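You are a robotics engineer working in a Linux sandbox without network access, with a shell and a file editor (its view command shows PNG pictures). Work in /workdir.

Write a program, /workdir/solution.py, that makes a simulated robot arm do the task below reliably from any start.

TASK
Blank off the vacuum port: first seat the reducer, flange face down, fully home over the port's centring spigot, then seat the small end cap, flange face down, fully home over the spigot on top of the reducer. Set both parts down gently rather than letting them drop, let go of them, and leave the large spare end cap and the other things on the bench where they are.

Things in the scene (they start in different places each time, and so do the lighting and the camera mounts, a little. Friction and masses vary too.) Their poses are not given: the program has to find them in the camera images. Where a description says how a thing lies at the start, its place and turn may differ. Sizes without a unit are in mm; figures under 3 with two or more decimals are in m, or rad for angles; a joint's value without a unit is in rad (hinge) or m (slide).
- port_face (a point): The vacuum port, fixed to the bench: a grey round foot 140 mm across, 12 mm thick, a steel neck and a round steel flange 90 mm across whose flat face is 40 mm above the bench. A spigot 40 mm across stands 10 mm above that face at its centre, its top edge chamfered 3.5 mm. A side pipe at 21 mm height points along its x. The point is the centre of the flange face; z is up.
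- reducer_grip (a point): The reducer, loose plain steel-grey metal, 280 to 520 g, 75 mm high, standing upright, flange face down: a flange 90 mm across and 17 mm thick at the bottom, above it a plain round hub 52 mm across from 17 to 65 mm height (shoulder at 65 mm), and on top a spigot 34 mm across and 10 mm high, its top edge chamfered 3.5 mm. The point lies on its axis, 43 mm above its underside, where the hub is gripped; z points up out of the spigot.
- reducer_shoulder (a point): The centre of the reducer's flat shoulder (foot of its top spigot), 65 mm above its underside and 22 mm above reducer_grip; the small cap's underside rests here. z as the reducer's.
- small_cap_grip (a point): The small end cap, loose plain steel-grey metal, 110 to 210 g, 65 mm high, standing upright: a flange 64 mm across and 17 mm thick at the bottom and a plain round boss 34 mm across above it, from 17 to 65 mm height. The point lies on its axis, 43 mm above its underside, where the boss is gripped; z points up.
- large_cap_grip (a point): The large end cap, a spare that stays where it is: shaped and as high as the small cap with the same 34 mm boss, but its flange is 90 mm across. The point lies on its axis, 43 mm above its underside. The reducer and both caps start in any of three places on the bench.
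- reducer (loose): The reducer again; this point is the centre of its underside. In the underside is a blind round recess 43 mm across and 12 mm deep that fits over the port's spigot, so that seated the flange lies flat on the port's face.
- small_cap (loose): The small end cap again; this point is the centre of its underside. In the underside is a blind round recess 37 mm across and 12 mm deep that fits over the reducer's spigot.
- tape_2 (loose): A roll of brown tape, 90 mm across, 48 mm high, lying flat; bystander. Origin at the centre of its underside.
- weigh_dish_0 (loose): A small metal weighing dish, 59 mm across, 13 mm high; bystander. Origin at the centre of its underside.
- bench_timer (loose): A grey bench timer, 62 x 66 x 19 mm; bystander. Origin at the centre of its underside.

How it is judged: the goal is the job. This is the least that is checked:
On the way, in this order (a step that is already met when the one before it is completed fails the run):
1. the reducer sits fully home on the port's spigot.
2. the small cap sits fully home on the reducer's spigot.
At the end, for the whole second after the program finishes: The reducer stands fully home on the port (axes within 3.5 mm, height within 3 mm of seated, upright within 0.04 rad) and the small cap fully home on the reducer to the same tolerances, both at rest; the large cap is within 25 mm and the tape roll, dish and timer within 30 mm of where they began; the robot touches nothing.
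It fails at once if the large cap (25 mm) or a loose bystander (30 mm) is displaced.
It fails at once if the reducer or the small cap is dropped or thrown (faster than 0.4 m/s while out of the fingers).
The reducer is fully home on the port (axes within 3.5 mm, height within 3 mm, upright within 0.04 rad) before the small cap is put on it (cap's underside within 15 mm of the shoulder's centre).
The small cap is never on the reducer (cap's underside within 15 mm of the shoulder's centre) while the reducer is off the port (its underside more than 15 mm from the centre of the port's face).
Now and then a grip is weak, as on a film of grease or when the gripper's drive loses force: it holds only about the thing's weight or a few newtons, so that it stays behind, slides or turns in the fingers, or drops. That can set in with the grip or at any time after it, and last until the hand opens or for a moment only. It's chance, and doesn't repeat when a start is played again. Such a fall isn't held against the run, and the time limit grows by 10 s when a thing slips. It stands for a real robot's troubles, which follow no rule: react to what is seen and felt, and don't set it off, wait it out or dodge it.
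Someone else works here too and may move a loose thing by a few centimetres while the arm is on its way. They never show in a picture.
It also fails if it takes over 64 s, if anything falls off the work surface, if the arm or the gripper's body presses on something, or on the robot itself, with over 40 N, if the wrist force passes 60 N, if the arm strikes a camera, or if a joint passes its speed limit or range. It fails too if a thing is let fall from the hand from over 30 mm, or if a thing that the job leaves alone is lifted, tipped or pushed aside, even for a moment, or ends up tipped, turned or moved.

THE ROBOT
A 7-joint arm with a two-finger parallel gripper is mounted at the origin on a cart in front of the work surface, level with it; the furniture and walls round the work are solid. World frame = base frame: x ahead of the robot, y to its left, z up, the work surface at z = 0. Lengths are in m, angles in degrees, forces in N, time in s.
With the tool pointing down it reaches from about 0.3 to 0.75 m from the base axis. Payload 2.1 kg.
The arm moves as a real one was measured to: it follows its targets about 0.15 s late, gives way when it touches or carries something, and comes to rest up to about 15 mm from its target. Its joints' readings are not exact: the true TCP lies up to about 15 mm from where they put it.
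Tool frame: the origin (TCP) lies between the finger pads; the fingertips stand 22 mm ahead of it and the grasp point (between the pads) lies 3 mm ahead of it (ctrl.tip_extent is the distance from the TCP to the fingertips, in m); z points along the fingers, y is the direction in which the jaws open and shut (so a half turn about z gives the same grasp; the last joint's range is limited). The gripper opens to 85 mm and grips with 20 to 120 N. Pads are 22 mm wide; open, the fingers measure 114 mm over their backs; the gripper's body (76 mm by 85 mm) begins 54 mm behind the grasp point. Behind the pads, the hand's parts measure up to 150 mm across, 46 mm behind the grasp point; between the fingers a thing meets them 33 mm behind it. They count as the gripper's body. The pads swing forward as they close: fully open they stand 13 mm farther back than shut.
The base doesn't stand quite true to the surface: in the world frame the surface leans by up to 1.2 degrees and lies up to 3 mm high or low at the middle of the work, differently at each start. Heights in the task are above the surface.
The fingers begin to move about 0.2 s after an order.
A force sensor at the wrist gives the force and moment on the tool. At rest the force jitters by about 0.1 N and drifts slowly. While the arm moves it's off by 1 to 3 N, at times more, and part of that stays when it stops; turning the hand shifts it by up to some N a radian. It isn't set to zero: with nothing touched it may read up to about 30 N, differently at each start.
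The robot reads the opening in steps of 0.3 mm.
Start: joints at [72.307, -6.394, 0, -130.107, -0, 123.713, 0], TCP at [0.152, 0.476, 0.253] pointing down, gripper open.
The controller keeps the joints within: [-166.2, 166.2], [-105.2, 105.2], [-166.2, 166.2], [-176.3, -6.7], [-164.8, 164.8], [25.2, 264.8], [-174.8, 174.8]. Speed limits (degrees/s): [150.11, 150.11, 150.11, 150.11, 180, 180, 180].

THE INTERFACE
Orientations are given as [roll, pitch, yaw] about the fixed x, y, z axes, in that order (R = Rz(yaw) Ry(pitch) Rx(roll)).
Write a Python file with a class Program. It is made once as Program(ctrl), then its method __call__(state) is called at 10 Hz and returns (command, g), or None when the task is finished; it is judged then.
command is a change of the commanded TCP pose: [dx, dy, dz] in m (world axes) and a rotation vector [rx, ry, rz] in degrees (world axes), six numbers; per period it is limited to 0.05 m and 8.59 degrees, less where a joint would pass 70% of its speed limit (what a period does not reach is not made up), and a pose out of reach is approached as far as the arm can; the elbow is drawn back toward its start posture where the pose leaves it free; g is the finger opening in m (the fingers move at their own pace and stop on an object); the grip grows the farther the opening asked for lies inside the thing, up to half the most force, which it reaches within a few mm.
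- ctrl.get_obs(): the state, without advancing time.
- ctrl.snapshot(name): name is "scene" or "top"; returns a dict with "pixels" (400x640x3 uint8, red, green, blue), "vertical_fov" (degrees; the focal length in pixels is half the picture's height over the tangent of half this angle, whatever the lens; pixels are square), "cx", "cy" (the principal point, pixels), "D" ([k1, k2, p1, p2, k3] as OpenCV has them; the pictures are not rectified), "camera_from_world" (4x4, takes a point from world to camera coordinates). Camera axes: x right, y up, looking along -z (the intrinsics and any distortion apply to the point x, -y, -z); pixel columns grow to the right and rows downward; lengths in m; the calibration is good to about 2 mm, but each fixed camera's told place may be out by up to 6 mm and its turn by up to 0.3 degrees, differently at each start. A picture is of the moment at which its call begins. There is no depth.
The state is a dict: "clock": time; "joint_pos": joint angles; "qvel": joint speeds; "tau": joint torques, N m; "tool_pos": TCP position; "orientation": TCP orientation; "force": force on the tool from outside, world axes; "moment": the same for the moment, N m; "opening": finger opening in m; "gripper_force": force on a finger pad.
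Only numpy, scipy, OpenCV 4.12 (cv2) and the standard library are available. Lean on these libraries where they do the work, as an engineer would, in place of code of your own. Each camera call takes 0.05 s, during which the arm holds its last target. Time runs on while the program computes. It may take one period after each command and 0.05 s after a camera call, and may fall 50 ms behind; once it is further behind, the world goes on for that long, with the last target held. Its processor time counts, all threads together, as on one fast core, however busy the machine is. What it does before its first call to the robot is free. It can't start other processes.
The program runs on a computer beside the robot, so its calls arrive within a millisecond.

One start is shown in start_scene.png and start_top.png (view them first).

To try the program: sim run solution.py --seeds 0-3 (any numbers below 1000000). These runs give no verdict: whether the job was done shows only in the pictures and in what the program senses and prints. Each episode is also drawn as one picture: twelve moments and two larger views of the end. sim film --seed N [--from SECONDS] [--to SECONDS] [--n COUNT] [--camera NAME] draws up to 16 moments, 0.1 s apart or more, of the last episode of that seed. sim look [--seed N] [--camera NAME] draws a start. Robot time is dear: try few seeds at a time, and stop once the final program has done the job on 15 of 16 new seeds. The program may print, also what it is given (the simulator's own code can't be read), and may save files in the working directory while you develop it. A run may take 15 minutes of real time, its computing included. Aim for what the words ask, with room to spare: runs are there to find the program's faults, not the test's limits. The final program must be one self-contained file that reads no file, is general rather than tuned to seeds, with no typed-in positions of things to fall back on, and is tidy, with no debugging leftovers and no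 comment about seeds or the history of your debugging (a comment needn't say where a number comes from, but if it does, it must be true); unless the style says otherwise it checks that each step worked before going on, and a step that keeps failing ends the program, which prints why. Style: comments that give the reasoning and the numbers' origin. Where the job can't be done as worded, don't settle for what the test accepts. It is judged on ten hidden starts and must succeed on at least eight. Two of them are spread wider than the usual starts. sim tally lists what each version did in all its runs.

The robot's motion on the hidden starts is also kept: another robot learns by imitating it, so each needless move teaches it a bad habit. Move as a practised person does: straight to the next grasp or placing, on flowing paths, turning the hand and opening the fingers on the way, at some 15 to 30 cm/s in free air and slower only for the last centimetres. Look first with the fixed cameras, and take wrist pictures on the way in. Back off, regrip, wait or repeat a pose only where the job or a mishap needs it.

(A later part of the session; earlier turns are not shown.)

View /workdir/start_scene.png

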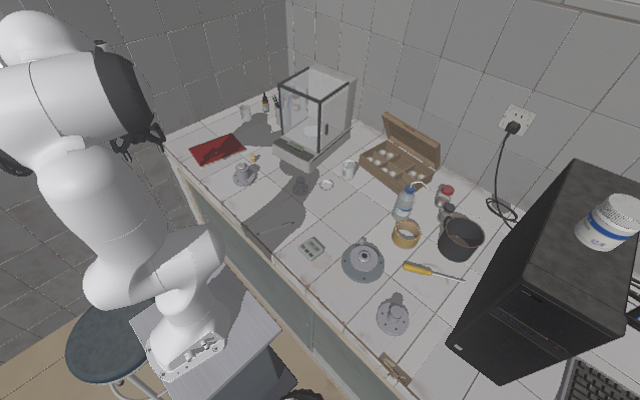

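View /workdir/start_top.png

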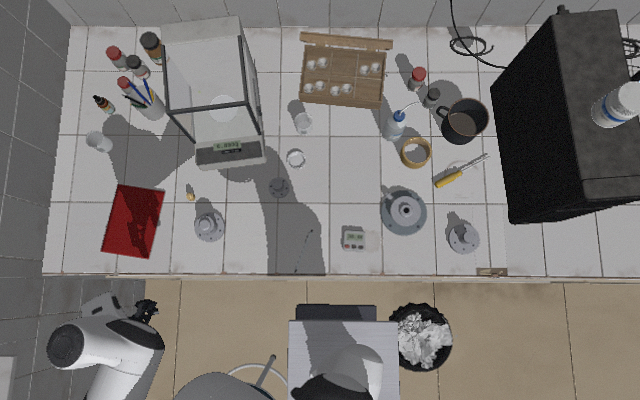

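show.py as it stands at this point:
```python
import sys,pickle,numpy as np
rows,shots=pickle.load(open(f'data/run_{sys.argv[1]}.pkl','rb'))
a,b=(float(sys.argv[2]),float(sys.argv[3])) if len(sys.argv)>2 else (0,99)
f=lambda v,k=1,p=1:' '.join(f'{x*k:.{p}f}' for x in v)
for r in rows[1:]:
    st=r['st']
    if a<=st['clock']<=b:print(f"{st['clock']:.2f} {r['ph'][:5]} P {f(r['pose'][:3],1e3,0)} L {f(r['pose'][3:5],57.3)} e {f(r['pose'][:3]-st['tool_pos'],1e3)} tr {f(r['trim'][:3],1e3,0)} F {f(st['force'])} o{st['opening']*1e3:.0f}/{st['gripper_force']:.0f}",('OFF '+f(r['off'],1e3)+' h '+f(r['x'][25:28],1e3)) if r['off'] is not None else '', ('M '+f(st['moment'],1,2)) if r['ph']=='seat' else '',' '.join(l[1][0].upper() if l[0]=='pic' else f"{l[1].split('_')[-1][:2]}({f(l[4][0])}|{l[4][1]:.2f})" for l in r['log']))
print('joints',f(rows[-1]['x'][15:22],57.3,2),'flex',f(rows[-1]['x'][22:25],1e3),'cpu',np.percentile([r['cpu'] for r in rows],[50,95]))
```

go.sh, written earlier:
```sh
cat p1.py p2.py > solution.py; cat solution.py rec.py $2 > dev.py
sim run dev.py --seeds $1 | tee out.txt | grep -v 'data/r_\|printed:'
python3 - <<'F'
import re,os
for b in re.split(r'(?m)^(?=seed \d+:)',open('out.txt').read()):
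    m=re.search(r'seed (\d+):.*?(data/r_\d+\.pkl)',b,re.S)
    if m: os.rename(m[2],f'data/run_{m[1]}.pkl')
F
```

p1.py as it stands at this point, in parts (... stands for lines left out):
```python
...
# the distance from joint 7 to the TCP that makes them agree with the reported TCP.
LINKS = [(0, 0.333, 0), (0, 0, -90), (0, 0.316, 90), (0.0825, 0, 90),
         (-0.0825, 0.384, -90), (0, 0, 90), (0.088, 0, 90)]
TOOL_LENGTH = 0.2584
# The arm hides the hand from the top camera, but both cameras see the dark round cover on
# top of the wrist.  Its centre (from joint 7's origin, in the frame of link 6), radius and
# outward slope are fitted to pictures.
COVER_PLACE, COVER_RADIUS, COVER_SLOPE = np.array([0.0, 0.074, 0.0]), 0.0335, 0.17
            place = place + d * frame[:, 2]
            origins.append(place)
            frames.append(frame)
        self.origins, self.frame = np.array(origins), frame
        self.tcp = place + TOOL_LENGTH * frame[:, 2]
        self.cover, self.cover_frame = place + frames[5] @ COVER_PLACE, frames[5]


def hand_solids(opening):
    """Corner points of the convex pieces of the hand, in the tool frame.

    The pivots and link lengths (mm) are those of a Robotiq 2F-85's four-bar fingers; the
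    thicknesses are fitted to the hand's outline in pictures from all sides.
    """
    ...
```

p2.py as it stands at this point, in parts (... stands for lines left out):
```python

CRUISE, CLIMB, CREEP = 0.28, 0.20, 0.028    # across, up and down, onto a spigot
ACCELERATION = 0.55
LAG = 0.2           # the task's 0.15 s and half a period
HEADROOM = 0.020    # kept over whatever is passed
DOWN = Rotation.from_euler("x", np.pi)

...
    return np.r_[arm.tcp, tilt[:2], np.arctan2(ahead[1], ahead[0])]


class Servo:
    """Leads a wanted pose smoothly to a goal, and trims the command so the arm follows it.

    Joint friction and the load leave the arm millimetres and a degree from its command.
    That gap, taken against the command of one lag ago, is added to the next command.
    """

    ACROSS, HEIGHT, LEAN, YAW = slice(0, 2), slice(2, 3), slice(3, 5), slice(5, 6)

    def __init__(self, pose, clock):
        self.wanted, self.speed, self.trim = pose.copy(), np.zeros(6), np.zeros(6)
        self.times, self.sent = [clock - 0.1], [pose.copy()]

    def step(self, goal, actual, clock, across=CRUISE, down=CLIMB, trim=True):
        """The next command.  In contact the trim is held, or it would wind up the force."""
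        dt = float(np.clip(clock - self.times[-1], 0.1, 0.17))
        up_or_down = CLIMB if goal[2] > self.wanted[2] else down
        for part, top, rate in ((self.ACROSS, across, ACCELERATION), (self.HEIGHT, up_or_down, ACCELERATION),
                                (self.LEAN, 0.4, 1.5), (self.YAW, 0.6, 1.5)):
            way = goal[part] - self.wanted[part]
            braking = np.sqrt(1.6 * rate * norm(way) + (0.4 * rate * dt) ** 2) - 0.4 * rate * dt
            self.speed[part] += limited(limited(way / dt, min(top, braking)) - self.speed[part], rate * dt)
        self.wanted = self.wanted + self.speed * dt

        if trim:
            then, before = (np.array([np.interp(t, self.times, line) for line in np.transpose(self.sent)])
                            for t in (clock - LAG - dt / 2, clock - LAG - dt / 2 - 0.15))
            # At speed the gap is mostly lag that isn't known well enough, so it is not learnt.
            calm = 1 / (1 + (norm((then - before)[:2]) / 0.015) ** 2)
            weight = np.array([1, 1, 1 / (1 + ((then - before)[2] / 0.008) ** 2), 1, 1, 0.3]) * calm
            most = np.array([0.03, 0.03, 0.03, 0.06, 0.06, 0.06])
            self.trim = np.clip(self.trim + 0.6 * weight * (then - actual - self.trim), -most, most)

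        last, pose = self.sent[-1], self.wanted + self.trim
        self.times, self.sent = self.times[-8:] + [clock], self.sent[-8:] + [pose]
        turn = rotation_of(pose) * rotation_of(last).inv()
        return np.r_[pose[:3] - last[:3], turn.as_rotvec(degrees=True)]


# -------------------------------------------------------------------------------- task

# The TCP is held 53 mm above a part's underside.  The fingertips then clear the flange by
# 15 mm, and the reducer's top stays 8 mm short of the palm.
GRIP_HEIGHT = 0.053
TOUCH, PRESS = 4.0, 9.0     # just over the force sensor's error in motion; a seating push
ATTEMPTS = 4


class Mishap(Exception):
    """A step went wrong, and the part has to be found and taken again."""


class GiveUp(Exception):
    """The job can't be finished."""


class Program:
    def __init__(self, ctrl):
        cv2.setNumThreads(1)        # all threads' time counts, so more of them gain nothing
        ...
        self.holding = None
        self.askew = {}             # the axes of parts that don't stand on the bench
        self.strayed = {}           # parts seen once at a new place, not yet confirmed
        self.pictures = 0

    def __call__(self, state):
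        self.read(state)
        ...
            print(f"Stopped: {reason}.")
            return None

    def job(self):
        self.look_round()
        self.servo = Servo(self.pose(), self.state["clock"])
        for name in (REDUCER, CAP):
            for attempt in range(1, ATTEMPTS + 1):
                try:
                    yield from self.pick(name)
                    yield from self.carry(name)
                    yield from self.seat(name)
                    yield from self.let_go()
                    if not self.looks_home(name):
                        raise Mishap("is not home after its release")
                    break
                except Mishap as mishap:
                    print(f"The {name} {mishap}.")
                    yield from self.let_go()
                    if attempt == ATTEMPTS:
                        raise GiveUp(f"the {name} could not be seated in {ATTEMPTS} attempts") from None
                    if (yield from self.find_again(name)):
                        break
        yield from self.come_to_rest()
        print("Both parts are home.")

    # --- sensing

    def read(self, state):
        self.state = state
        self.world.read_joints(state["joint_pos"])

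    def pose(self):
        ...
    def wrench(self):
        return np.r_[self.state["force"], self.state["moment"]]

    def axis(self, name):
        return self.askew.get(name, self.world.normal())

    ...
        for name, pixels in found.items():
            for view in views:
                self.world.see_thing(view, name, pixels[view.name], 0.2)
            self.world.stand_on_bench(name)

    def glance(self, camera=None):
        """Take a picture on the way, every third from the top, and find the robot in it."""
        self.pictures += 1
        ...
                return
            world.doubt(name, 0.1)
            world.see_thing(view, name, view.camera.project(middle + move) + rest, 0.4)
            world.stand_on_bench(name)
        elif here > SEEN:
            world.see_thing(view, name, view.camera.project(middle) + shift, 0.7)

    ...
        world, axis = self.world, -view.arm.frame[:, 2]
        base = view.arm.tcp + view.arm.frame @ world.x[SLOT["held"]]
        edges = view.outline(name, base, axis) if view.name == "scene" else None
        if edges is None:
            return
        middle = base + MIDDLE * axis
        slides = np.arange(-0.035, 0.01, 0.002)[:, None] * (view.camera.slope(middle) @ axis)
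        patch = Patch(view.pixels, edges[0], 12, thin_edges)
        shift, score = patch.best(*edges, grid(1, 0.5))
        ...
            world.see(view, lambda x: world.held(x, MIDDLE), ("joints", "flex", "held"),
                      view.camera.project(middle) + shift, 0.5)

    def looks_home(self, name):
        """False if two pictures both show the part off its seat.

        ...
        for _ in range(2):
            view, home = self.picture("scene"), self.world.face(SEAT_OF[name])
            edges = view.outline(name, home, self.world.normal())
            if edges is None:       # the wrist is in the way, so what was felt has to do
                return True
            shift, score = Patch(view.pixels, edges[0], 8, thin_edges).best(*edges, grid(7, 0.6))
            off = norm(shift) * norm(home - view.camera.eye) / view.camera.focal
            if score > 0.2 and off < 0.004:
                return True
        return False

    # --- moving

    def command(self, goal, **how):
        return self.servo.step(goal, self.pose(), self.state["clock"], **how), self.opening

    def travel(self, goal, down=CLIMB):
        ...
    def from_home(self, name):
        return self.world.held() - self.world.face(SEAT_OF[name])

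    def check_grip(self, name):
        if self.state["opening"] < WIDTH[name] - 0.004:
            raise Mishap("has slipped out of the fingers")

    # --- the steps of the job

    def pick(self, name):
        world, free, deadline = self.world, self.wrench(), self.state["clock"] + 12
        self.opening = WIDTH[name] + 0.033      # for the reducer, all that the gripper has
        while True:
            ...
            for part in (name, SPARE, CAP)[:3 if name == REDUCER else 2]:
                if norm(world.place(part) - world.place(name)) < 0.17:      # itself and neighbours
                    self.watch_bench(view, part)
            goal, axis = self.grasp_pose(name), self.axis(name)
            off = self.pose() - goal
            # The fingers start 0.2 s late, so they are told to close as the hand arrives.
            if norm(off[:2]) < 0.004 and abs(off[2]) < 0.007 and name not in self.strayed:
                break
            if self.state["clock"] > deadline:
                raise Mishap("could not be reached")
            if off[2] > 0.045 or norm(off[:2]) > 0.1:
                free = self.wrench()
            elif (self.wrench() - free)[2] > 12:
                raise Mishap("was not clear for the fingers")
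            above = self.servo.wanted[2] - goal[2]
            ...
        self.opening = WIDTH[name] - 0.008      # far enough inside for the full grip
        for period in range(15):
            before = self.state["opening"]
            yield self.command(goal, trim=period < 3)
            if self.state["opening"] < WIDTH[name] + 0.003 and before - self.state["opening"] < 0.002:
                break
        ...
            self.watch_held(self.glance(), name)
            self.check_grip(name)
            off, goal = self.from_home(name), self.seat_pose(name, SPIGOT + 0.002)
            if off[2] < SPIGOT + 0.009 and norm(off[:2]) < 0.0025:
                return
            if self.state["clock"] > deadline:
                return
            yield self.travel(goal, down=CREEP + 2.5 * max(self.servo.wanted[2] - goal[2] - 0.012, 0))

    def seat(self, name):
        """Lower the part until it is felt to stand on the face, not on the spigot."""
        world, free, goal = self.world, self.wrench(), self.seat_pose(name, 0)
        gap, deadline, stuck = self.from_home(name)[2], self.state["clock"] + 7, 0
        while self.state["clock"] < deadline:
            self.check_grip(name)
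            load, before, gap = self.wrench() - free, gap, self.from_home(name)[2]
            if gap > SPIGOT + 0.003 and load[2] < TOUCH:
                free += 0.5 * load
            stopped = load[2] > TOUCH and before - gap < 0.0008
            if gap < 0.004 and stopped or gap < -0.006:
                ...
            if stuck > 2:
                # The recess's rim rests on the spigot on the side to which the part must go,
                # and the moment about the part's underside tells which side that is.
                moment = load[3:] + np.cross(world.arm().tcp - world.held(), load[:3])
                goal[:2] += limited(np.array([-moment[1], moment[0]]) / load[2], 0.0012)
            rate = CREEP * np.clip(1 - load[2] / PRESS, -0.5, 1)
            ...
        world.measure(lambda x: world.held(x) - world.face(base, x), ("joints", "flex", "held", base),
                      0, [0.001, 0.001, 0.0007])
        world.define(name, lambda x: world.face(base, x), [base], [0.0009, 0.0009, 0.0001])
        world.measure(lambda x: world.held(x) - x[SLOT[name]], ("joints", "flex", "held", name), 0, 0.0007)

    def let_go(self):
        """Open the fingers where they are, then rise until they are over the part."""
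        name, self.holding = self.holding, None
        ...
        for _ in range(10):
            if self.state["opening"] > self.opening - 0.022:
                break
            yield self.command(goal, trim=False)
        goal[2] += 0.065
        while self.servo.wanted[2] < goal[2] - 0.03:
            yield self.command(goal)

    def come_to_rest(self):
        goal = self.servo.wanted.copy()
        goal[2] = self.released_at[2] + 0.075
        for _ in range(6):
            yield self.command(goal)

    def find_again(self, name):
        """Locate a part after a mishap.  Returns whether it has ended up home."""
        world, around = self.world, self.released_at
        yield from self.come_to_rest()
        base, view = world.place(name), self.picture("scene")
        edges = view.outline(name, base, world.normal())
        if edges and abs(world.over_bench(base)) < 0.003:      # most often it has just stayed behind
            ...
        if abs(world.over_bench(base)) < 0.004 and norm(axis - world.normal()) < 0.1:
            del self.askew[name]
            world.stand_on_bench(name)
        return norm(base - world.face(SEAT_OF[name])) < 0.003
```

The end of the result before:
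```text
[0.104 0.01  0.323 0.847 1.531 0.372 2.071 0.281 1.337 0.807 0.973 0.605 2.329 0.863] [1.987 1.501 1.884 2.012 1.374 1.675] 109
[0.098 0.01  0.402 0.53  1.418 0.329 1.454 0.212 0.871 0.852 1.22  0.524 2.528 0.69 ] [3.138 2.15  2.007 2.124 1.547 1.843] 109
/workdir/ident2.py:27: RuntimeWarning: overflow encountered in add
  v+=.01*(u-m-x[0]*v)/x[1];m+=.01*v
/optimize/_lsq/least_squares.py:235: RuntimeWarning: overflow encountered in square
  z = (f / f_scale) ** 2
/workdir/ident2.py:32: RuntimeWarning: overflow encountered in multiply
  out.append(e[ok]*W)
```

```bash
cd /workdir; python3 - <<'E'
s=open('p1.py').read()
s=s.replace('''        self.origins, self.frame = np.array(origins), frame
''','''        self.origins, self.axes, self.frame = np.array(origins), np.array(frames)[:, :, 2], frame
''')
s=s.replace('''frames[5]


def hand_solids''','''frames[5]

    def flange(self):
        return self.tcp - HAND_LENGTH * self.frame[:, 2]

    def jacobian(self, point):
        return np.vstack([np.cross(self.axes, point - self.origins).T, self.axes.T])


def hand_solids''')
s=s.replace("TOOL_LENGTH = 0.2584\n","TOOL_LENGTH = 0.2584\nHAND_LENGTH = TOOL_LENGTH - 0.107           # from the flange, where the force sensor sits\n")
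open('p1.py','w').write(s)

s=open('p2.py').read()
def cut(a,b,new):
    global s
    i=s.index(a);j=s.index(b,i);s=s[:i]+new+s[j:]
s=s.replace("LAG = 0.2           # the task's 0.15 s and half a period\n","")
cut('class Servo:','# -------------------------------------------------------------------------------- task','''class Servo:
    """Leads a wanted pose smoothly to a goal, and shapes the command so the arm follows it.

    The arm is a spring pulled against joint friction, which leaves it up to a centimetre
    and two degrees behind.  The command leads by the stretch that friction will take, and
    a trim takes out what is left: the gap between the arm and an ideal, merely late, arm.
    """

    # Fitted to logged free moves, to about 2 mm: the springs in the joints and at the
    # flange, the friction torques, and the delay and second-order lag of the response.
    JOINT_SPRINGS, FLANGE_SPRINGS = np.diag([40, 30, 50, 25, 35, 25, 10]), np.diag([850] * 3 + [15] * 3)
    FRICTION = np.array([0.35, 2.0, 0.3, 1.3, 0.8, 0.95, 0.6])
    DELAY, DAMPING, INERTIA = 0.08, 0.105, 0.01
    MOST_TRIM = np.array([0.025] * 3 + [0.05] * 3)
    ACROSS, HEIGHT, LEAN, YAW = slice(0, 2), slice(2, 3), slice(3, 5), slice(5, 6)

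    def __init__(self, pose, clock):
        self.wanted, self.speed, self.trim = pose.copy(), np.zeros(6), np.zeros(6)
        self.ideal, self.ideal_speed = pose.copy(), np.zeros(6)
        self.sliding = np.zeros(7)      # the way each joint is being driven, -1 to 1
        self.clock, self.sent, self.aims = clock, pose.copy(), [(-np.inf, pose.copy())]

    def step(self, goal, arm, seen_at, now, across=CRUISE, down=CLIMB, free=True):
        """The next command.  In contact (not free) trim and lead are held, or they would push."""
        for t in np.arange(self.clock + 0.005, seen_at, 0.01):
            aim = next(aim for sent, aim in reversed(self.aims) if sent < t - self.DELAY)
            self.ideal_speed += 0.01 * (aim - self.ideal - self.DAMPING * self.ideal_speed) / self.INERTIA
            self.ideal += 0.01 * self.ideal_speed
        self.clock = seen_at

        dt = float(np.clip(now - self.aims[-1][0], 0.1, 0.17))      # a picture lengthens a period
        up_or_down = CLIMB if goal[2] > self.wanted[2] else down
        for part, top, rate in ((self.ACROSS, across, ACCELERATION), (self.HEIGHT, up_or_down, ACCELERATION),
                                (self.LEAN, 0.4, 1.5), (self.YAW, 0.5, 1.2)):
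            way = goal[part] - self.wanted[part]
            # The speed from which four fifths of the acceleration stop it at the goal.
            braking = np.sqrt(1.6 * rate * norm(way) + (0.4 * rate * dt) ** 2) - 0.4 * rate * dt
            self.speed[part] += limited(limited(way / dt, min(top, braking)) - self.speed[part], rate * dt)
        self.wanted = self.wanted + self.speed * dt

        at_tcp, at_flange = arm.jacobian(arm.tcp), arm.jacobian(arm.flange())
        if free:
            gain = 0.6 / (1 + (norm(self.ideal_speed[:3]) / 0.15) ** 2)     # the model is rougher at speed
            self.trim += gain * (self.ideal - pose_of(arm) - self.trim)
            self.trim = np.clip(self.trim, -self.MOST_TRIM, self.MOST_TRIM)
            # It takes some 2 mm of travel to swing the lead, so the goal's jitter doesn't.
            self.sliding = np.clip(self.sliding + np.linalg.pinv(at_tcp) @ self.speed * dt / 0.005, -1, 1)
        springs = self.JOINT_SPRINGS + at_flange.T @ self.FLANGE_SPRINGS @ at_flange
        lead = at_tcp @ np.linalg.solve(springs, self.FRICTION * self.sliding)

        self.aims.append((now, self.wanted + self.trim))
        last, self.sent = self.sent, self.wanted + self.trim + lead
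        turn = rotation_of(self.sent) * rotation_of(last).inv()
        return np.r_[self.sent[:3] - last[:3], turn.as_rotvec(degrees=True)]


''')
cut('class Mishap','class GiveUp','''class Mishap(Exception):
    """A step went wrong, and a part has to be found and taken again: (part, what happened)."""


''')
cut('    def job(self):','    # --- sensing','''    def job(self):
        self.look_round()
        self.servo = Servo(self.pose(), self.state["clock"])
        mishaps = {REDUCER: 0, CAP: 0}
        while True:
            try:
                for name in (REDUCER, CAP):
                    if name not in self.home:
                        yield from self.pick(name)
                        yield from self.carry(name)
                        yield from self.seat(name)
                        yield from self.let_go()
                yield from self.come_to_rest(check=CAP)
                print("Both parts are home.")
                return
            except Mishap as mishap:
                name, what = mishap.args
                print(f"The {name} {what}.")
                self.home.pop(name, None)
                mishaps[name] += 1
                if self.holding or self.world.over_bench(self.pose()[:3]) < 0.15:
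                    yield from self.let_go()
                    yield from self.come_to_rest()
                if mishaps[name] == ATTEMPTS:
                    raise GiveUp(f"the {name} could not be seated in {ATTEMPTS} attempts") from None
                yield from self.find_again(name)

''')
s=s.replace('''        self.pictures = 0
''','''        self.home = {}              # the seated parts, and how many pictures in a row deny it
        self.free = None            # what the force sensor read last with nothing touched
        self.pictures = 0
''')
cut('    def looks_home','    # --- moving','''    def watch_home(self, view, name):
        """Check that a released part stays home.

        In the arm's shadow it has few edges, so a picture only denies it if the outline
        fits clearly better elsewhere or hardly at all, and it takes three in a row.
        """
        world, seat = self.world, self.world.face(SEAT_OF[name])
        edges = view.outline(name, seat, world.normal())
        if edges is None:
            return
        patch, pixel = Patch(view.pixels, edges[0], 8, thin_edges), norm(seat - view.camera.eye) / view.camera.focal
        shift, here = patch.best(*edges, grid(0.001, 0.0005) / pixel)
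        there = patch.best(*edges, grid(7, 0.6))[1]
        self.home[name] = self.home[name] + 1 if here < max(there - 0.1, 0.2) else 0
        if self.home[name] == 3:
            raise Mishap(name, "is not home after its release")
        if here > 0.45:
            world.see_thing(view, name, view.camera.project(seat + MIDDLE * world.normal()) + shift, 0.5)

''')
s=s.replace('''        return self.servo.step(goal, self.pose(), self.state["clock"], **how), self.opening''','''        now = self.ctrl.get_obs()["clock"]
        return self.servo.step(goal, self.world.arm(), self.state["clock"], now, **how), self.opening''')
s=s.replace('raise Mishap("','raise Mishap(name, "').replace("trim=period","free=period").replace("trim=gap","free=gap").replace("trim=False","free=False")
s=s.replace('''            goal, axis = self.grasp_pose(name), self.axis(name)
''','''            if name == CAP:
                self.watch_home(view, REDUCER)
            goal, axis = self.grasp_pose(name), self.axis(name)
''')
s=s.replace("np.cross(world.arm().tcp - world.held()","np.cross(world.arm().flange() - world.held()")
s=s.replace('''        if edges is None:
            return
        middle = base + MIDDLE * axis
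''','''        middle, seat = base + MIDDLE * axis, world.face(SEAT_OF[name])
        # In front of its seat, which is of the same steel and shape, the edges get mixed up.
        if edges is None or norm(view.camera.project(base) - view.camera.project(seat)) < 22:
            return
''')
cut('    def come_to_rest','    def find_again','''    def come_to_rest(self, check=None):
        goal = self.servo.wanted.copy()
        goal[2] = self.released_at[2] + 0.07
        for _ in range(4):
            view = self.glance("scene")
            if check:
                self.watch_home(view, check)
            yield self.command(goal)

''')
s=s.replace('''        """Locate a part after a mishap.  Returns whether it has ended up home."""
        world, around = self.world, self.released_at
        yield from self.come_to_rest()
''','''        """Locate a part after a mishap.  It may even have ended up home."""
        world, around = self.world, self.last_known[name]
''').replace('''                world.stand_on_bench(name)
                return False
''','''                world.stand_on_bench(name)
                return
''').replace('''        return norm(base - world.face(SEAT_OF[name])) < 0.003
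''','''        if norm(base - world.face(SEAT_OF[name])) < 0.004:      # a miss is 5 mm aside and higher
            self.home[name] = 0
''')
s=s.replace('''"held", name), 0, 0.0007)
''','''"held", name), 0, 0.0007)
        self.home[name] = 0
''')
s=s.replace('''    def check_grip(self, name):
''','''    def check_grip(self, name):
        self.last_known[name] = self.world.held()
''').replace('''            off = self.pose() - goal
''','''            off, self.last_known[name] = self.pose() - goal, world.place(name)
''').replace('''        self.pictures = 0
''','''        self.last_known = {}        # where to look for a part after a mishap
        self.pictures = 0
''')
# the unloaded force reading is carried from the free flight into the seating
s=s.replace('''            if off[2] < SPIGOT + 0.009 and norm(off[:2]) < 0.0025:
                return
''','''            if off[2] > 0.035 or norm(off[:2]) > 0.015:
                self.free = self.wrench()
            if self.load()[2] > TOUCH + 2:      # early, if the part has slid in the fingers unseen
                return
            if off[2] < SPIGOT + 0.009 and norm(off[:2]) < 0.0025:
                return
''').replace('''    def axis(self''','''    def load(self):
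        return self.wrench() - self.free

    def axis(self''').replace("world, free, goal = self.world, self.wrench(), self.seat_pose(name, 0)","world, goal = self.world, self.seat_pose(name, 0)").replace("load, before, gap = self.wrench() - free,","load, before, gap = self.load(),").replace("                free += 0.5 * load","                self.free = self.free + 0.5 * load")
s=s.replace('world, free, deadline = self.world, self.wrench(),','world, self.free, deadline = self.world, self.wrench(),').replace("                free = self.wrench()\n            elif (self.wrench() - free)[2]","                self.free = self.wrench()\n            elif self.load()[2]")
open('p2.py','w').write(s)
E
bash go.sh 1-3; python3 show.py 2 | cut -c1-200
```

```text
seed 1: ran (15.28 s, 0.38 s of it while the program computed)
  peaks (forces smoothed over 0.04 s; joint_speed as a share of its limit): {'wrist_N': 8.27, 'joint_speed': 0.23}
    Both parts are home.
seed 2: ran (17.27 s, 0.32 s of it while the program computed)
  peaks (forces smoothed over 0.04 s; joint_speed as a share of its limit): {'wrist_N': 8.4, 'joint_speed': 0.23}; upsets: ['reducer was moved 19 mm at 1.4 s']
    Both parts are home.
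seed 3: stopped at 25.17 s: the program stopped with an error, or used up its computing time (25.17 s, 1.32 s of it while the program computed)
  peaks (forces smoothed over 0.04 s; joint_speed as a share of its limit): {'wrist_N': 9.19, 'joint_speed': 0.4}; upsets: ['reducer was moved 25 mm at 2.7 s']
    Traceback (most recent call last):
      File "/workdir/dev.py", line 1021, in __call__
    OSError: [Errno 27] File too large
    The reducer would not go over its spigot.
    Both parts are home.
seed 1 drawn, picture: /workdir/pics/film_29_1.png
seed 2 drawn, picture: /workdir/pics/film_29_2.png
seed 3 drawn, picture: /workdir/pics/film_29_3.png
3 run
0.57 pick P 146 477 250 L -0.4 0.2 e -5.6 0.9 -1.1 tr 5 -1 1 F -0.8 -1.4 -6.2 o85/0   S co(8.5 -5.7|0.13) ha(-0.3 0.1|0.41) be(0.1 -0.1|0.46) be(0.1 -0.1|0.46)
0.72 pick P 161 474 237 L 0.2 0.1 e -4.7 0.4 -2.4 tr 5 -1 1 F -0.8 -1.2 -5.3 o85/0   T co(-0.3 -3.5|0.51) be(-0.7 -0.3|0.59) be(-0.6 -0.3|0.59)
0.87 pick P 190 465 212 L 0.3 -0.2 e -4.8 0.7 -2.3 tr 5 -1 2 F 0.3 -2.7 -7.5 o85/0   S co(6.0 3.1|0.08) ha(-0.2 -0.1|0.49) be(0.2 -0.1|0.46) be(0.2 -0.1|0.46)
1.02 pick P 227 453 193 L 0.4 -0.3 e -4.8 1.1 -2.1 tr 4 -1 2 F 0.4 -1.7 -6.7 o85/0   S co(0.4 -7.6|0.07) ha(-0.2 -0.2|0.53) be(0.2 -0.1|0.46) be(0.2 -0.1|0.46)
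1.17 pick P 267 437 180 L 0.5 -0.6 e -4.4 1.3 -2.1 tr 4 -1 3 F -0.5 -3.0 -7.3 o85/0   T co(0.3 -1.0|0.70) be(-0.1 0.0|0.60) be(-0.1 0.0|0.60)
1.32 pick P 307 424 172 L 0.4 -0.8 e -4.8 1.8 -2.1 tr 4 -1 2 F -0.4 -3.8 -7.3 o85/0   S co(3.4 -0.6|0.18) ha(-0.4 0.0|0.64) be(0.2 -0.1|0.45) be(0.2 -0.1|0.45)
1.47 pick P 344 414 161 L 0.6 -0.1 e -5.2 2.3 -2.0 tr 5 -1 2 F 0.5 -1.7 -8.1 o85/0   S co(1.5 0.0|0.41) ha(-0.4 -0.1|0.62) be(1.1 -0.8|0.03) be(5.1 -1.2|0.46) be(0.0 0.0|0.47)
1.62 pick P 382 403 147 L 0.7 0.2 e -5.3 2.7 -2.2 tr 5 -1 2 F 1.3 -2.2 -7.9 o85/0   S co(1.1 0.0|0.58) ha(-0.2 0.0|0.60) be(1.2 -0.7|0.03) be(5.1 -1.2|0.46) be(0.0 0.0|0.46)
1.77 pick P 414 393 133 L 0.7 0.3 e -5.3 3.1 -2.4 tr 6 -1 2 F 0.9 -3.0 -8.0 o85/0   S co(1.2 0.1|0.61) ha(-0.2 0.0|0.60) be(0.0 0.0|0.46) be(0.0 0.0|0.46)
1.92 pick P 439 385 125 L 0.7 0.2 e -5.5 3.5 -2.6 tr 6 -2 3 F -0.4 -2.5 -6.1 o85/0   S co(0.8 0.2|0.60) ha(-0.3 0.0|0.58) be(0.1 0.0|0.46) be(0.1 0.0|0.46)
2.07 pick P 458 377 119 L 0.6 0.1 e -5.2 3.3 -2.4 tr 6 -2 3 F 1.2 -2.6 -6.9 o85/0   T co(0.6 -0.4|0.76)
2.22 pick P 465 373 103 L 0.4 0.2 e -5.3 3.4 -2.4 tr 5 -3 3 F 0.4 -1.8 -6.9 o85/0   S co(0.6 0.0|0.62) ha(-0.2 -0.1|0.56) be(0.0 -0.1|0.41) be(0.0 -0.2|0.41)
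2.37 pick P 465 374 78 L 0.3 0.2 e -5.3 3.5 -2.3 tr 6 -3 3 F -0.8 -1.4 -7.3 o85/0   S co(0.3 0.2|0.59) ha(-0.2 -0.2|0.55) be(0.0 -0.1|0.34) be(0.0 -0.1|0.34)
2.52 pick P 464 374 58 L 0.2 -0.1 e -5.2 3.2 -2.2 tr 5 -4 5 F -0.5 -2.0 -7.6 o85/0   T co(0.3 -0.3|0.76)
2.67 pick P 465 374 50 L 0.3 -0.3 e -5.2 3.1 -2.2 tr 4 -4 6 F -0.8 -2.0 -7.7 o85/0   
2.77 pick P 466 374 50 L 0.5 -0.4 e -5.2 3.1 -2.2 tr 3 -4 7 F -0.1 -1.6 -6.8 o85/0   
2.87 pick P 466 374 50 L 0.6 -0.4 e -5.2 3.1 -2.2 tr 3 -4 7 F -0.5 -2.0 -6.8 o73/0   
2.97 pick P 466 375 50 L 0.7 -0.3 e -5.2 3.1 -2.2 tr 3 -4 7 F -0.3 -2.1 -6.9 o59/0   
3.07 pick P 466 376 52 L 0.9 -0.3 e -5.2 3.1 -2.2 tr 3 -4 7 F -0.1 -1.7 -8.9 o50/63   
3.17 carry P 465 376 51 L 1.0 -0.2 e -5.4 3.5 -2.2 tr 3 -6 9 F 0.1 -1.8 -9.8 o50/63 OFF -125.3 339.4 -38.6 h -2.9 -0.0 49.3  S co(0.6 0.2|0.64) ha(-0.2 -0.2|0.53) he(-0.4 -0.4|0.41) he(-0.4 -0.4|0.41)
3.32 carry P 464 377 51 L 1.2 -0.0 e -5.5 3.8 -2.2 tr 2 -7 10 F -0.1 -2.1 -9.6 o50/64 OFF -125.6 339.8 -38.6 h -2.7 -0.0 49.3  S co(0.0 0.2|0.60) ha(-0.2 -0.2|0.53) he(-0.2 -0.3|0.41) he(-0.2 -0.2|0.4
3.47 carry P 463 376 61 L 0.9 0.2 e -5.5 3.6 -2.1 tr 3 -8 11 F -1.5 -1.9 -11.4 o50/63 OFF -127.2 338.9 -29.3 h -2.6 -0.0 49.4  T co(0.4 -0.2|0.77)
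3.62 carry P 463 375 89 L 0.4 0.1 e -5.7 4.0 -2.3 tr 3 -8 10 F -1.2 -2.8 -10.0 o50/63 OFF -127.8 337.4 -1.0 h -2.9 -0.0 49.3  S co(0.2 0.3|0.58) ha(-0.1 0.0|0.54) he(-0.2 0.2|0.45) he(-0.3 0.2|0.45)
3.77 carry P 462 373 124 L 0.1 -0.2 e -6.0 4.6 -2.3 tr 3 -8 9 F -1.7 -0.2 -9.0 o50/63 OFF -128.3 335.0 34.3 h -3.2 -0.1 49.1  S co(0.1 0.1|0.57) ha(-0.2 -0.1|0.55) he(-0.4 0.0|0.50) he(-0.5 0.0|0.50)
3.92 carry P 465 363 151 L -0.1 -0.3 e -5.9 4.6 -2.2 tr 4 -8 8 F -0.7 -0.1 -7.7 o50/63 OFF -125.6 324.9 61.0 h -3.1 -0.1 49.1  T co(0.3 -0.2|0.77)
4.07 carry P 474 340 161 L -0.1 -0.3 e -5.9 5.5 -2.0 tr 4 -8 7 F 0.8 -1.3 -9.8 o50/63 OFF -117.5 301.6 71.5 h -4.0 -0.1 48.5  S co(0.3 0.0|0.56) ha(-0.2 -0.2|0.57) he(-0.8 -0.2|0.43) he(-0.8 -0.1|0.43
4.22 carry P 488 304 159 L -0.3 -0.2 e -5.6 6.2 -2.0 tr 4 -7 7 F -0.3 -1.6 -9.8 o50/63 OFF -103.5 265.9 69.7 h -4.2 -0.1 48.3  S co(0.3 0.1|0.59) ha(-0.3 -0.2|0.53) he(-0.4 -0.2|0.50) he(-0.4 -0.2|0.5
4.37 carry P 505 263 155 L -0.1 -0.2 e -5.1 6.3 -1.8 tr 4 -7 7 F -1.6 -2.2 -10.4 o50/63 OFF -86.8 225.1 65.9 h -4.2 -0.1 48.3  T co(0.3 -0.1|0.73)
4.52 carry P 520 224 155 L 0.2 -0.2 e -4.7 6.9 -1.9 tr 4 -6 7 F -1.3 -2.2 -8.5 o50/63 OFF -71.5 186.7 66.1 h -4.0 -0.1 48.2  S co(0.2 0.4|0.63) ha(-0.3 0.0|0.52) he(-0.1 -0.4|0.38) he(-0.1 -0.3|0.38)
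4.67 carry P 534 186 157 L 0.5 -0.3 e -4.3 7.6 -1.9 tr 4 -6 7 F 0.3 -2.1 -8.6 o50/63 OFF -57.7 149.4 67.7 h -4.1 -0.1 48.2  S co(0.3 0.3|0.58) ha(-0.2 -0.2|0.43) he(-0.3 -0.2|0.46) he(-0.2 -0.2|0.46)
4.82 carry P 546 147 158 L 0.7 -0.5 e -3.8 7.7 -1.7 tr 4 -6 6 F 0.9 -1.1 -10.2 o50/63 OFF -44.8 110.6 68.8 h -4.1 -0.1 48.2  T co(0.4 -0.1|0.71)
4.97 carry P 558 109 158 L 0.9 -0.7 e -3.3 8.3 -1.9 tr 5 -6 6 F -1.7 -3.7 -9.4 o50/63 OFF -32.7 72.6 69.4 h -4.0 -0.1 48.2  S co(0.0 0.6|0.78) ha(-0.2 -0.2|0.48) he(-0.3 -0.2|0.48) he(-0.3 -0.2|0.48)
5.12 carry P 573 78 150 L 0.9 -0.7 e -2.8 8.6 -2.2 tr 5 -6 5 F -0.1 -4.2 -9.9 o50/63 OFF -18.4 41.1 61.5 h -4.0 -0.1 48.2  S co(0.1 0.6|0.79) ha(0.0 0.0|0.49)
5.27 carry P 585 54 133 L 0.6 -0.5 e -2.6 8.3 -1.9 tr 5 -7 5 F 0.4 -2.8 -10.2 o50/63 OFF -6.6 17.2 44.4 h -4.0 -0.1 48.2  T co(0.7 -0.1|0.76)
5.42 carry P 593 39 120 L 0.2 -0.3 e -2.4 8.3 -2.3 tr 4 -7 7 F -0.7 -2.3 -10.5 o50/63 OFF 1.4 2.1 30.9 h -4.0 -0.1 48.2  S co(0.1 0.5|0.57) ha(0.0 0.1|0.51)
5.57 carry P 596 35 112 L 0.2 -0.3 e -2.3 8.3 -2.5 tr 3 -7 8 F -0.4 -2.0 -9.9 o50/63 OFF 4.7 -1.9 23.4 h -4.1 -0.1 48.2  S co(0.2 0.5|0.70) ha(0.1 0.0|0.53)
5.72 carry P 596 37 108 L 0.4 -0.2 e -2.3 8.1 -2.3 tr 1 -7 8 F -0.1 -2.2 -9.8 o50/63 OFF 4.7 -0.1 19.5 h -4.1 -0.1 48.2  T co(0.5 -0.2|0.73)
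5.87 carry P 596 38 106 L 0.6 -0.2 e -2.3 8.1 -2.3 tr -1 -8 8 F -0.4 -2.4 -9.6 o50/63 OFF 4.6 1.1 17.4 h -4.1 -0.1 48.2  S co(0.0 0.3|0.67) ha(-0.1 0.0|0.54)
6.02 carry P 595 37 103 L 0.8 -0.2 e -2.3 8.1 -2.5 tr -2 -8 8 F -0.5 -2.0 -10.0 o50/63 OFF 3.3 0.5 13.8 h -4.1 -0.1 48.2  S co(0.2 0.4|0.66) ha(0.0 0.0|0.54)
6.17 seat P 593 37 99 L 0.9 -0.2 e -2.3 7.9 -2.3 tr -2 -8 9 F -0.5 -2.1 -9.9 o50/63 OFF 1.4 0.4 10.6 h -4.1 -0.1 48.3 M 0.11 0.09 -0.02 T co(0.3 -0.1|0.75)
6.32 seat P 593 38 98 L 1.0 -0.3 e -2.3 7.9 -2.3 tr -2 -8 9 F -0.2 -2.3 -9.9 o50/63 OFF 1.3 1.4 9.6 h -4.1 -0.1 48.3 M 0.12 0.07 -0.02 
6.42 seat P 593 39 98 L 1.1 -0.4 e -2.3 7.9 -2.3 tr -2 -8 9 F -0.2 -2.1 -9.7 o50/63 OFF 1.2 2.1 9.1 h -4.1 -0.1 48.3 M 0.11 0.05 -0.02 
6.52 seat P 592 39 97 L 1.3 -0.4 e -2.3 7.8 -2.3 tr -2 -8 9 F -0.4 -2.3 -9.7 o50/63 OFF 0.5 2.8 7.7 h -4.1 -0.1 48.3 M 0.12 0.07 -0.02 
6.62 seat P 591 39 94 L 1.4 -0.4 e -2.3 7.8 -2.3 tr -2 -8 9 F -0.7 -2.5 -9.9 o50/63 OFF -0.4 3.1 5.6 h -4.1 -0.1 48.3 M 0.11 0.09 -0.02 
6.72 seat P 592 39 93 L 1.5 -0.6 e -2.3 7.8 -2.2 tr -2 -8 9 F 0.7 -2.6 -8.6 o50/64 OFF 0.8 2.7 4.2 h -4.1 -0.1 48.3 M -0.18 -0.11 -0.02 
6.82 seat P 592 39 91 L 1.6 -0.7 e -2.3 7.8 -2.2 tr -2 -8 9 F 1.2 -2.3 -9.1 o50/64 OFF 0.9 2.4 1.8 h -4.1 -0.1 48.3 M -0.06 -0.18 -0.03 
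6.92 seat P 592 39 87 L 1.6 -0.7 e -2.3 7.7 -2.2 tr -2 -8 9 F 0.4 -2.7 -9.1 o50/64 OFF 1.0 2.6 -1.5 h -4.1 -0.1 48.3 M -0.08 -0.17 -0.02 
7.02 seat P 593 39 86 L 1.6 -0.8 e -2.3 7.7 -2.2 tr -2 -8 9 F -1.7 -2.5 -3.2 o50/64 OFF 1.7 2.9 -2.5 h -4.1 -0.1 48.3 M -0.20 0.32 -0.07 
7.12 let_g P 593 38 87 L 1.6 -0.9 e -2.0 6.8 -1.1 tr -2 -8 9 F -2.2 -2.1 -0.1 o50/64   
7.22 let_g P 594 38 87 L 1.6 -1.0 e -2.0 6.8 -1.1 tr -2 -8 9 F -2.9 -2.3 0.4 o50/65   
7.32 let_g P 595 38 87 L 1.8 -1.2 e -2.0 6.8 -1.1 tr -2 -8 9 F -2.3 -2.5 -3.8 o50/64   
7.42 let_g P 595 39 87 L 2.1 -1.3 e -2.0 6.8 -1.0 tr -3 -8 7 F -0.2 -2.1 -6.9 o63/0   
7.52 let_g P 596 39 87 L 2.2 -1.4 e -2.0 6.8 -1.0 tr -4 -8 8 F -0.6 -2.1 -7.5 o77/0   
7.62 let_g P 596 39 90 L 2.2 -1.4 e -2.0 6.8 -1.0 tr -4 -8 9 F -0.2 -2.6 -7.6 o85/0   
7.72 let_g P 594 38 100 L 1.8 -1.1 e -2.0 6.9 -1.0 tr -4 -8 8 F -0.5 -2.2 -8.8 o85/0   
7.82 pick P 592 38 116 L 1.4 -1.0 e -2.2 7.1 -1.3 tr -4 -8 7 F -1.4 -2.1 -7.0 o85/0   S co(-0.1 0.5|0.69) ha(-0.3 0.2|0.53) be(-0.2 -0.1|0.55) be(-0.2 -0.1|0.55) ho(-0.1 -0.1|0.28) ho(-0.7 1.7|0.29)
7.97 pick P 591 38 143 L 1.3 -1.0 e -2.3 7.3 -1.5 tr -3 -8 5 F -0.5 -2.6 -5.9 o85/0   S co(0.2 0.3|0.69) ha(-0.2 0.1|0.51) be(-0.1 -0.1|0.54) be(-0.1 -0.1|0.54) ho(0.0 -0.1|0.30) ho(0.0 -0.1|0.30)
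8.12 pick P 587 35 161 L 0.7 -0.3 e -2.2 7.8 -1.6 tr -2 -9 4 F 0.7 -0.6 -5.1 o79/0   T co(-0.3 -0.1|0.67) be(0.0 0.0|0.67) be(0.0 0.0|0.67)
8.27 pick P 581 17 173 L 0.4 -0.0 e -2.0 8.1 -1.5 tr -2 -9 4 F -0.5 -0.7 -6.6 o67/0   S co(0.1 0.1|0.66) ha(-0.3 -0.3|0.50) be(-0.1 -0.1|0.56) be(-0.1 -0.1|0.56) ho(0.0 -0.4|0.41) ho(0.0 -0.3|0.42)
8.42 pick P 567 -16 174 L 0.4 0.1 e -1.5 8.3 -1.4 tr -2 -9 4 F 0.5 -2.7 -6.7 o67/0   S co(0.1 0.0|0.69) ha(-0.2 -0.3|0.53) be(-0.1 -0.1|0.55) be(-0.1 -0.1|0.55) ho(0.0 -0.3|0.39) ho(0.0 -0.3|0.39)
8.57 pick P 550 -55 171 L 0.4 0.2 e -0.6 8.3 -1.6 tr -2 -8 4 F 0.2 -3.0 -8.0 o67/0   T co(-0.3 -0.6|0.79) be(-0.1 0.0|0.62) be(-0.1 0.0|0.62) ho(-0.3 0.8|-0.03) ho(-6.6 -0.9|0.16)
8.72 pick P 530 -93 170 L 0.4 0.1 e 0.0 8.3 -1.7 tr -2 -7 4 F 0.1 -2.6 -8.3 o67/0   S co(0.2 0.4|0.65) ha(-0.2 -0.2|0.57) be(-0.3 -0.1|0.54) be(-0.3 -0.2|0.54) ho(0.1 -0.1|0.44) ho(0.1 -0.1|0.44)
8.87 pick P 510 -130 172 L 0.5 -0.1 e 0.7 8.3 -1.8 tr -2 -7 4 F -0.9 -2.6 -6.1 o67/0   S co(0.0 0.5|0.66) ha(-0.1 -0.3|0.59) be(-0.4 0.1|0.50) be(-0.4 0.1|0.50) ho(0.1 -0.3|0.47) ho(0.1 -0.2|0.47)
9.02 pick P 489 -166 169 L 0.6 -0.4 e 1.2 8.0 -1.7 tr -2 -7 3 F -1.9 -2.6 -6.4 o67/0   T co(0.1 -0.2|0.65) be(-0.4 -0.2|0.65) be(-0.4 -0.2|0.65) ho(-0.5 -0.4|0.56) ho(-0.4 -0.4|0.56)
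9.17 pick P 467 -202 159 L 0.4 -0.4 e 1.8 7.9 -1.7 tr -2 -7 3 F -0.5 -3.9 -8.0 o67/0   S co(0.2 0.2|0.31) ha(-0.1 -0.2|0.60) be(-0.2 -0.1|0.54) be(-0.2 -0.1|0.54)
9.32 pick P 447 -236 146 L 0.8 -0.7 e 2.2 7.7 -2.0 tr -1 -7 2 F -1.0 -2.8 -6.8 o67/0   S co(0.0 0.9|0.54) ha(-0.2 -0.1|0.61) be(-0.2 -0.2|0.51) be(-0.2 -0.2|0.51)
9.47 pick P 429 -271 130 L 0.8 -0.8 e 2.6 7.5 -2.1 tr -1 -7 2 F -0.1 -2.7 -7.5 o67/0   T co(0.0 -0.1|0.62) ho(-0.5 -0.3|0.57) ho(-0.4 -0.3|0.57)
9.62 pick P 414 -300 114 L 0.7 -0.8 e 2.9 7.4 -2.4 tr -0 -8 3 F -1.7 -3.5 -8.1 o67/0   S co(-0.1 0.8|0.73) ha(-0.2 -0.1|0.61) be(-0.3 -0.0|0.46) be(-0.2 -0.1|0.46)
9.77 pick P 405 -321 104 L 0.5 -0.6 e 3.0 7.2 -2.7 tr 0 -9 4 F -1.0 -3.3 -7.8 o67/0   S co(0.2 0.7|0.59) ha(-0.1 0.0|0.63) be(-0.2 0.0|0.54) be(-0.2 0.1|0.54)
9.92 pick P 402 -334 98 L 0.3 -0.2 e 3.0 7.2 -2.6 tr -0 -8 4 F -1.0 -3.6 -6.3 o67/0   T co(0.0 0.4|0.52) ho(-0.4 -0.3|0.56) ho(-0.4 -0.3|0.56)
10.07 pick P 402 -336 84 L 0.6 -0.1 e 2.9 7.1 -2.8 tr -1 -8 3 F -0.8 -2.8 -5.3 o67/0   S co(0.1 0.5|0.51) ha(0.1 0.0|0.65) be(-0.1 0.0|0.53) be(-0.1 0.1|0.53)
10.22 pick P 403 -333 64 L 0.7 0.1 e 2.8 7.0 -2.9 tr -1 -8 4 F -0.4 -2.4 -7.0 o67/0   S co(0.1 0.4|0.54) ha(-0.1 -0.2|0.63) be(-0.2 -0.1|0.46) be(-0.2 -0.1|0.46)
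10.37 pick P 401 -333 47 L 0.5 0.2 e 2.6 6.9 -2.9 tr -1 -8 5 F -0.7 -2.5 -7.6 o67/0   T co(-0.1 0.3|0.45) ho(-0.4 -0.3|0.56) ho(-0.3 -0.3|0.56)
10.52 pick P 401 -334 42 L 0.4 0.1 e 2.6 6.9 -2.9 tr -0 -7 7 F -0.7 -2.0 -7.6 o67/0   
10.62 pick P 402 -335 42 L 0.4 -0.0 e 2.6 6.9 -2.8 tr -1 -6 8 F -0.5 -2.1 -7.1 o67/0   
10.72 pick P 403 -335 42 L 0.5 -0.2 e 2.6 6.9 -2.8 tr -1 -6 8 F -0.2 -1.7 -7.1 o54/0   
10.82 pick P 404 -334 43 L 0.6 -0.4 e 2.6 6.9 -2.8 tr -1 -6 8 F -0.4 -2.5 -6.9 o39/0   
10.92 pick P 405 -334 45 L 0.7 -0.7 e 2.6 6.9 -2.8 tr -1 -6 8 F -0.5 -2.3 -7.6 o32/59   
11.02 carry P 405 -334 44 L 0.8 -0.8 e 2.5 7.0 -3.0 tr -3 -6 10 F -0.8 -2.2 -8.5 o32/59 OFF -186.1 -369.4 -109.7 h -2.3 -0.0 49.4  S co(-0.1 0.5|0.61) ha(0.0 -0.1|0.61) he(0.0 -0.7|0.38) he(-1.1 1.2|0
11.17 carry P 405 -334 44 L 1.0 -0.9 e 2.5 7.0 -3.1 tr -4 -6 12 F -1.0 -1.8 -8.9 o32/60 OFF -185.7 -368.9 -109.9 h -2.1 -0.0 49.2  S co(0.0 0.5|0.60) ha(0.1 -0.1|0.62) he(0.1 -0.3|0.46) he(0.0 -0.4|0.
11.32 carry P 404 -333 55 L 1.0 -0.1 e 2.5 7.2 -3.1 tr -4 -6 12 F -1.6 -2.0 -9.6 o32/59 OFF -187.8 -368.0 -99.0 h -2.1 -0.0 49.3  T co(-0.1 0.3|0.54)
11.47 carry P 404 -331 84 L 1.0 0.2 e 2.8 7.4 -3.3 tr -4 -6 11 F 0.2 -2.0 -8.3 o32/59 OFF -187.6 -366.5 -69.8 h -1.8 -0.0 49.1  S co(-0.1 0.6|0.48) ha(0.2 0.0|0.59) he(-0.1 -0.4|0.43) he(-0.1 -0.3|0.4
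11.62 carry P 403 -331 118 L 1.1 0.0 e 3.2 7.4 -3.6 tr -5 -6 10 F -0.3 -2.3 -8.6 o32/59 OFF -188.4 -365.8 -35.5 h -1.6 -0.1 49.0  S co(0.2 0.7|0.65) ha(0.3 0.1|0.57) he(0.0 -0.4|0.54) he(0.0 -0.3|0.54
11.77 carry P 405 -322 149 L 1.3 -0.1 e 3.1 7.6 -3.3 tr -4 -7 9 F -1.1 -2.4 -6.9 o32/59 OFF -186.1 -356.7 -4.6 h -1.5 -0.1 49.2  T co(0.2 0.3|0.48)
11.92 carry P 416 -299 176 L 1.5 -0.1 e 3.5 7.4 -3.4 tr -4 -7 9 F -0.4 -2.4 -7.2 o32/59 OFF -174.7 -334.1 22.7 h -1.3 -0.1 49.2  S co(0.7 0.4|0.55) ha(0.5 -0.1|0.54) he(0.1 -0.2|0.54) he(0.2 -0.2|0.54
12.07 carry P 433 -265 198 L 1.6 -0.1 e 3.3 7.5 -3.4 tr -4 -8 9 F 0.2 -1.6 -7.4 o32/59 OFF -157.9 -299.8 44.2 h -1.2 -0.1 49.4  S co(0.4 0.1|0.64) ha(0.3 0.0|0.56) he(-0.1 -0.1|0.55) he(-0.0 -0.1|0.55
12.22 carry P 451 -226 209 L 1.5 0.1 e 2.5 7.4 -3.1 tr -4 -9 8 F 1.1 -1.6 -7.3 o32/59 OFF -140.1 -260.8 55.4 h -1.1 -0.1 49.5  T co(0.7 0.1|0.62)
12.37 carry P 468 -189 211 L 1.2 0.2 e 1.9 7.7 -2.7 tr -3 -9 7 F -1.0 -0.7 -8.8 o32/59 OFF -123.2 -223.6 56.9 h -1.1 -0.1 49.5  S co(-0.2 -0.4|0.61) ha(0.2 -0.2|0.55) he(-0.2 -0.3|0.52) he(-0.2 -0.3|0
12.52 carry P 482 -152 210 L 1.1 0.4 e 1.5 7.8 -2.6 tr -2 -10 7 F -0.3 -3.1 -9.2 o32/59 OFF -109.5 -186.8 56.4 h -1.0 -0.1 49.6  S co(0.2 -0.1|0.59) ha(0.1 -0.1|0.55) he(0.0 0.0|0.50) he(-0.1 -0.1|0.5
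12.67 carry P 504 -118 210 L 1.0 0.1 e 0.7 7.6 -2.5 tr -1 -10 6 F -0.1 -1.9 -7.2 o32/59 OFF -86.9 -153.2 56.6 h -1.0 -0.1 49.6  T co(0.5 0.2|0.66)
12.82 carry P 530 -83 206 L 1.3 0.0 e 0.2 7.9 -2.2 tr -1 -10 6 F 0.3 -0.5 -7.7 o32/59 OFF -61.1 -117.6 52.6 h -1.0 -0.1 49.7  S co(0.1 -0.2|0.63) ha(0.0 -0.3|0.51) he(-0.2 -0.1|0.39) he(-0.2 -0.1|0.38
12.97 carry P 549 -43 203 L 1.8 0.5 e -0.4 8.1 -1.9 tr -1 -10 6 F 0.3 -2.1 -8.6 o32/59 OFF -42.3 -77.7 49.6 h -1.0 -0.1 49.8  S co(-0.1 -0.3|0.62) ha(0.1 -0.1|0.51)
13.12 carry P 565 -9 204 L 1.8 0.8 e -1.1 8.2 -1.8 tr -0 -10 6 F 0.4 -0.6 -7.7 o32/59 OFF -27.1 -42.7 50.5 h -1.0 -0.1 49.7  T co(0.1 0.3|0.67)
13.27 carry P 577 15 202 L 1.1 0.7 e -1.6 8.3 -1.5 tr 0 -10 5 F 0.3 0.7 -7.8 o32/59 OFF -14.2 -20.1 48.0 h -1.0 -0.1 49.8  S co(-0.1 -0.3|0.60) ha(-0.1 -0.2|0.49)
13.42 carry P 585 28 193 L 0.6 1.0 e -1.7 8.4 -1.3 tr 1 -9 5 F -0.4 -1.5 -8.1 o32/59 OFF -6.6 -7.1 39.3 h -1.0 -0.1 49.8  S co(0.2 -0.1|0.62) ha(-0.1 -0.4|0.49)
13.57 carry P 590 34 182 L 0.5 1.0 e -1.8 8.4 -1.3 tr 2 -9 5 F -0.2 -1.2 -8.5 o32/59 OFF -1.4 -1.0 28.3 h -1.0 -0.1 49.8  T co(0.0 0.0|0.74)
13.72 carry P 593 35 174 L 0.6 0.8 e -1.9 8.4 -1.2 tr 0 -9 6 F -0.5 -2.4 -8.6 o32/59 OFF 1.6 0.2 20.4 h -1.0 -0.1 49.8  S co(-0.1 0.0|0.64) ha(-0.1 -0.2|0.49)
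13.87 carry P 594 35 171 L 0.7 0.4 e -1.8 8.4 -1.2 tr -1 -9 6 F -0.3 -2.2 -8.5 o32/59 OFF 2.9 0.3 16.8 h -1.0 -0.1 49.8  S co(0.2 0.2|0.68) ha(-0.1 -0.2|0.50)
14.02 seat P 593 35 167 L 0.7 0.1 e -1.9 8.3 -1.2 tr -1 -9 7 F -0.7 -2.5 -8.4 o32/59 OFF 1.9 0.2 12.6 h -1.0 -0.1 49.8 M 0.12 0.08 -0.02 T co(0.0 0.2|0.69)
14.17 seat P 592 35 164 L 0.6 -0.1 e -1.9 8.2 -1.2 tr -1 -9 7 F 0.1 -2.1 -7.9 o32/59 OFF 0.9 -0.2 9.7 h -1.0 -0.1 49.8 M 0.12 0.08 -0.01 
14.27 seat P 591 35 163 L 0.6 -0.1 e -1.9 8.2 -1.2 tr -1 -9 7 F -0.4 -1.7 -8.1 o32/59 OFF 0.7 -0.5 8.7 h -1.0 -0.1 49.8 M 0.13 0.07 -0.02 
14.37 seat P 591 34 161 L 0.5 -0.2 e -1.9 8.1 -1.2 tr -1 -9 7 F -0.0 -2.1 -8.1 o32/59 OFF 0.2 -0.9 7.3 h -1.0 -0.1 49.8 M 0.12 0.07 -0.02 
14.47 seat P 590 34 159 L 0.4 -0.2 e -1.9 8.1 -1.2 tr -1 -9 7 F -0.6 -2.1 -8.1 o32/59 OFF -0.6 -1.2 5.4 h -1.0 -0.1 49.8 M 0.12 0.08 -0.02 
14.57 seat P 589 34 157 L 0.4 -0.3 e -1.9 8.0 -1.2 tr -1 -9 7 F -0.4 -1.5 -7.7 o32/59 OFF -1.3 -1.4 3.1 h -1.0 -0.1 49.8 M 0.20 0.01 -0.02 
14.67 let_g P 590 35 156 L 0.4 -0.4 e -1.7 8.6 -2.0 tr -1 -9 7 F -0.9 -1.4 -3.6 o32/60   
14.77 let_g P 590 35 155 L 0.3 -0.5 e -1.7 8.6 -2.0 tr -1 -9 7 F -1.8 -1.9 -1.3 o32/60   
14.87 let_g P 591 35 156 L 0.2 -0.6 e -1.7 8.6 -2.0 tr -1 -9 7 F -1.5 -2.1 -2.5 o32/60   
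14.97 let_g P 591 35 155 L 0.2 -0.7 e -1.7 8.6 -2.1 tr -1 -9 6 F -0.9 -2.1 -6.7 o45/0   
15.07 let_g P 591 34 155 L 0.1 -0.8 e -1.7 8.6 -2.1 tr -2 -9 7 F -0.6 -1.8 -6.6 o60/0   
15.17 let_g P 591 34 156 L 0.1 -0.8 e -1.7 8.6 -2.1 tr -2 -9 8 F -0.7 -1.7 -8.2 o67/0   
15.27 let_g P 590 34 165 L -0.1 -0.7 e -1.6 8.7 -2.1 tr -2 -9 8 F -1.7 -2.0 -8.7 o67/0   
15.37 come_ P 590 34 182 L 0.1 -0.6 e -1.7 8.9 -2.2 tr -2 -9 7 F -0.9 -1.0 -6.8 o67/0   S co(0.2 0.0|0.67) ha(-0.1 0.2|0.51) ho(0.2 0.4|0.31) ho(0.0 2.6|0.33)
15.52 come_ P 590 35 211 L 0.6 -0.7 e -1.6 9.1 -2.1 tr -2 -9 5 F -0.5 -2.5 -5.7 o67/0   S co(0.2 -0.3|0.59) ha(0.1 0.1|0.54) ho(0.3 0.2|0.33) ho(0.3 0.2|0.33)
15.67 come_ P 588 36 227 L 0.8 -0.6 e -1.4 9.2 -2.0 tr -1 -9 3 F 0.1 -1.5 -5.9 o67/0   S co(0.5 -0.2|0.64) ha(0.0 -0.1|0.52) ho(0.3 0.1|0.40) ho(0.3 0.1|0.40)
15.82 come_ P 587 35 231 L 0.8 -0.4 e -1.4 9.2 -2.0 tr 1 -9 2 F -0.1 -1.7 -6.6 o67/0   S co(0.3 -0.2|0.63) ha(0.0 0.0|0.53) ho(0.3 0.2|0.41) ho(0.3 0.2|0.41)
15.97 - P 586 35 230 L 0.8 -0.3 e -1.4 9.2 -2.0 tr 1 -9 2 F -0.3 -2.0 -7.0 o67/0   
joints 0.05 0.06 0.37 -0.13 1.53 -0.13 -0.01 flex 0.6 0.6 -0.3 cpu [0.024874   0.06338887]
```

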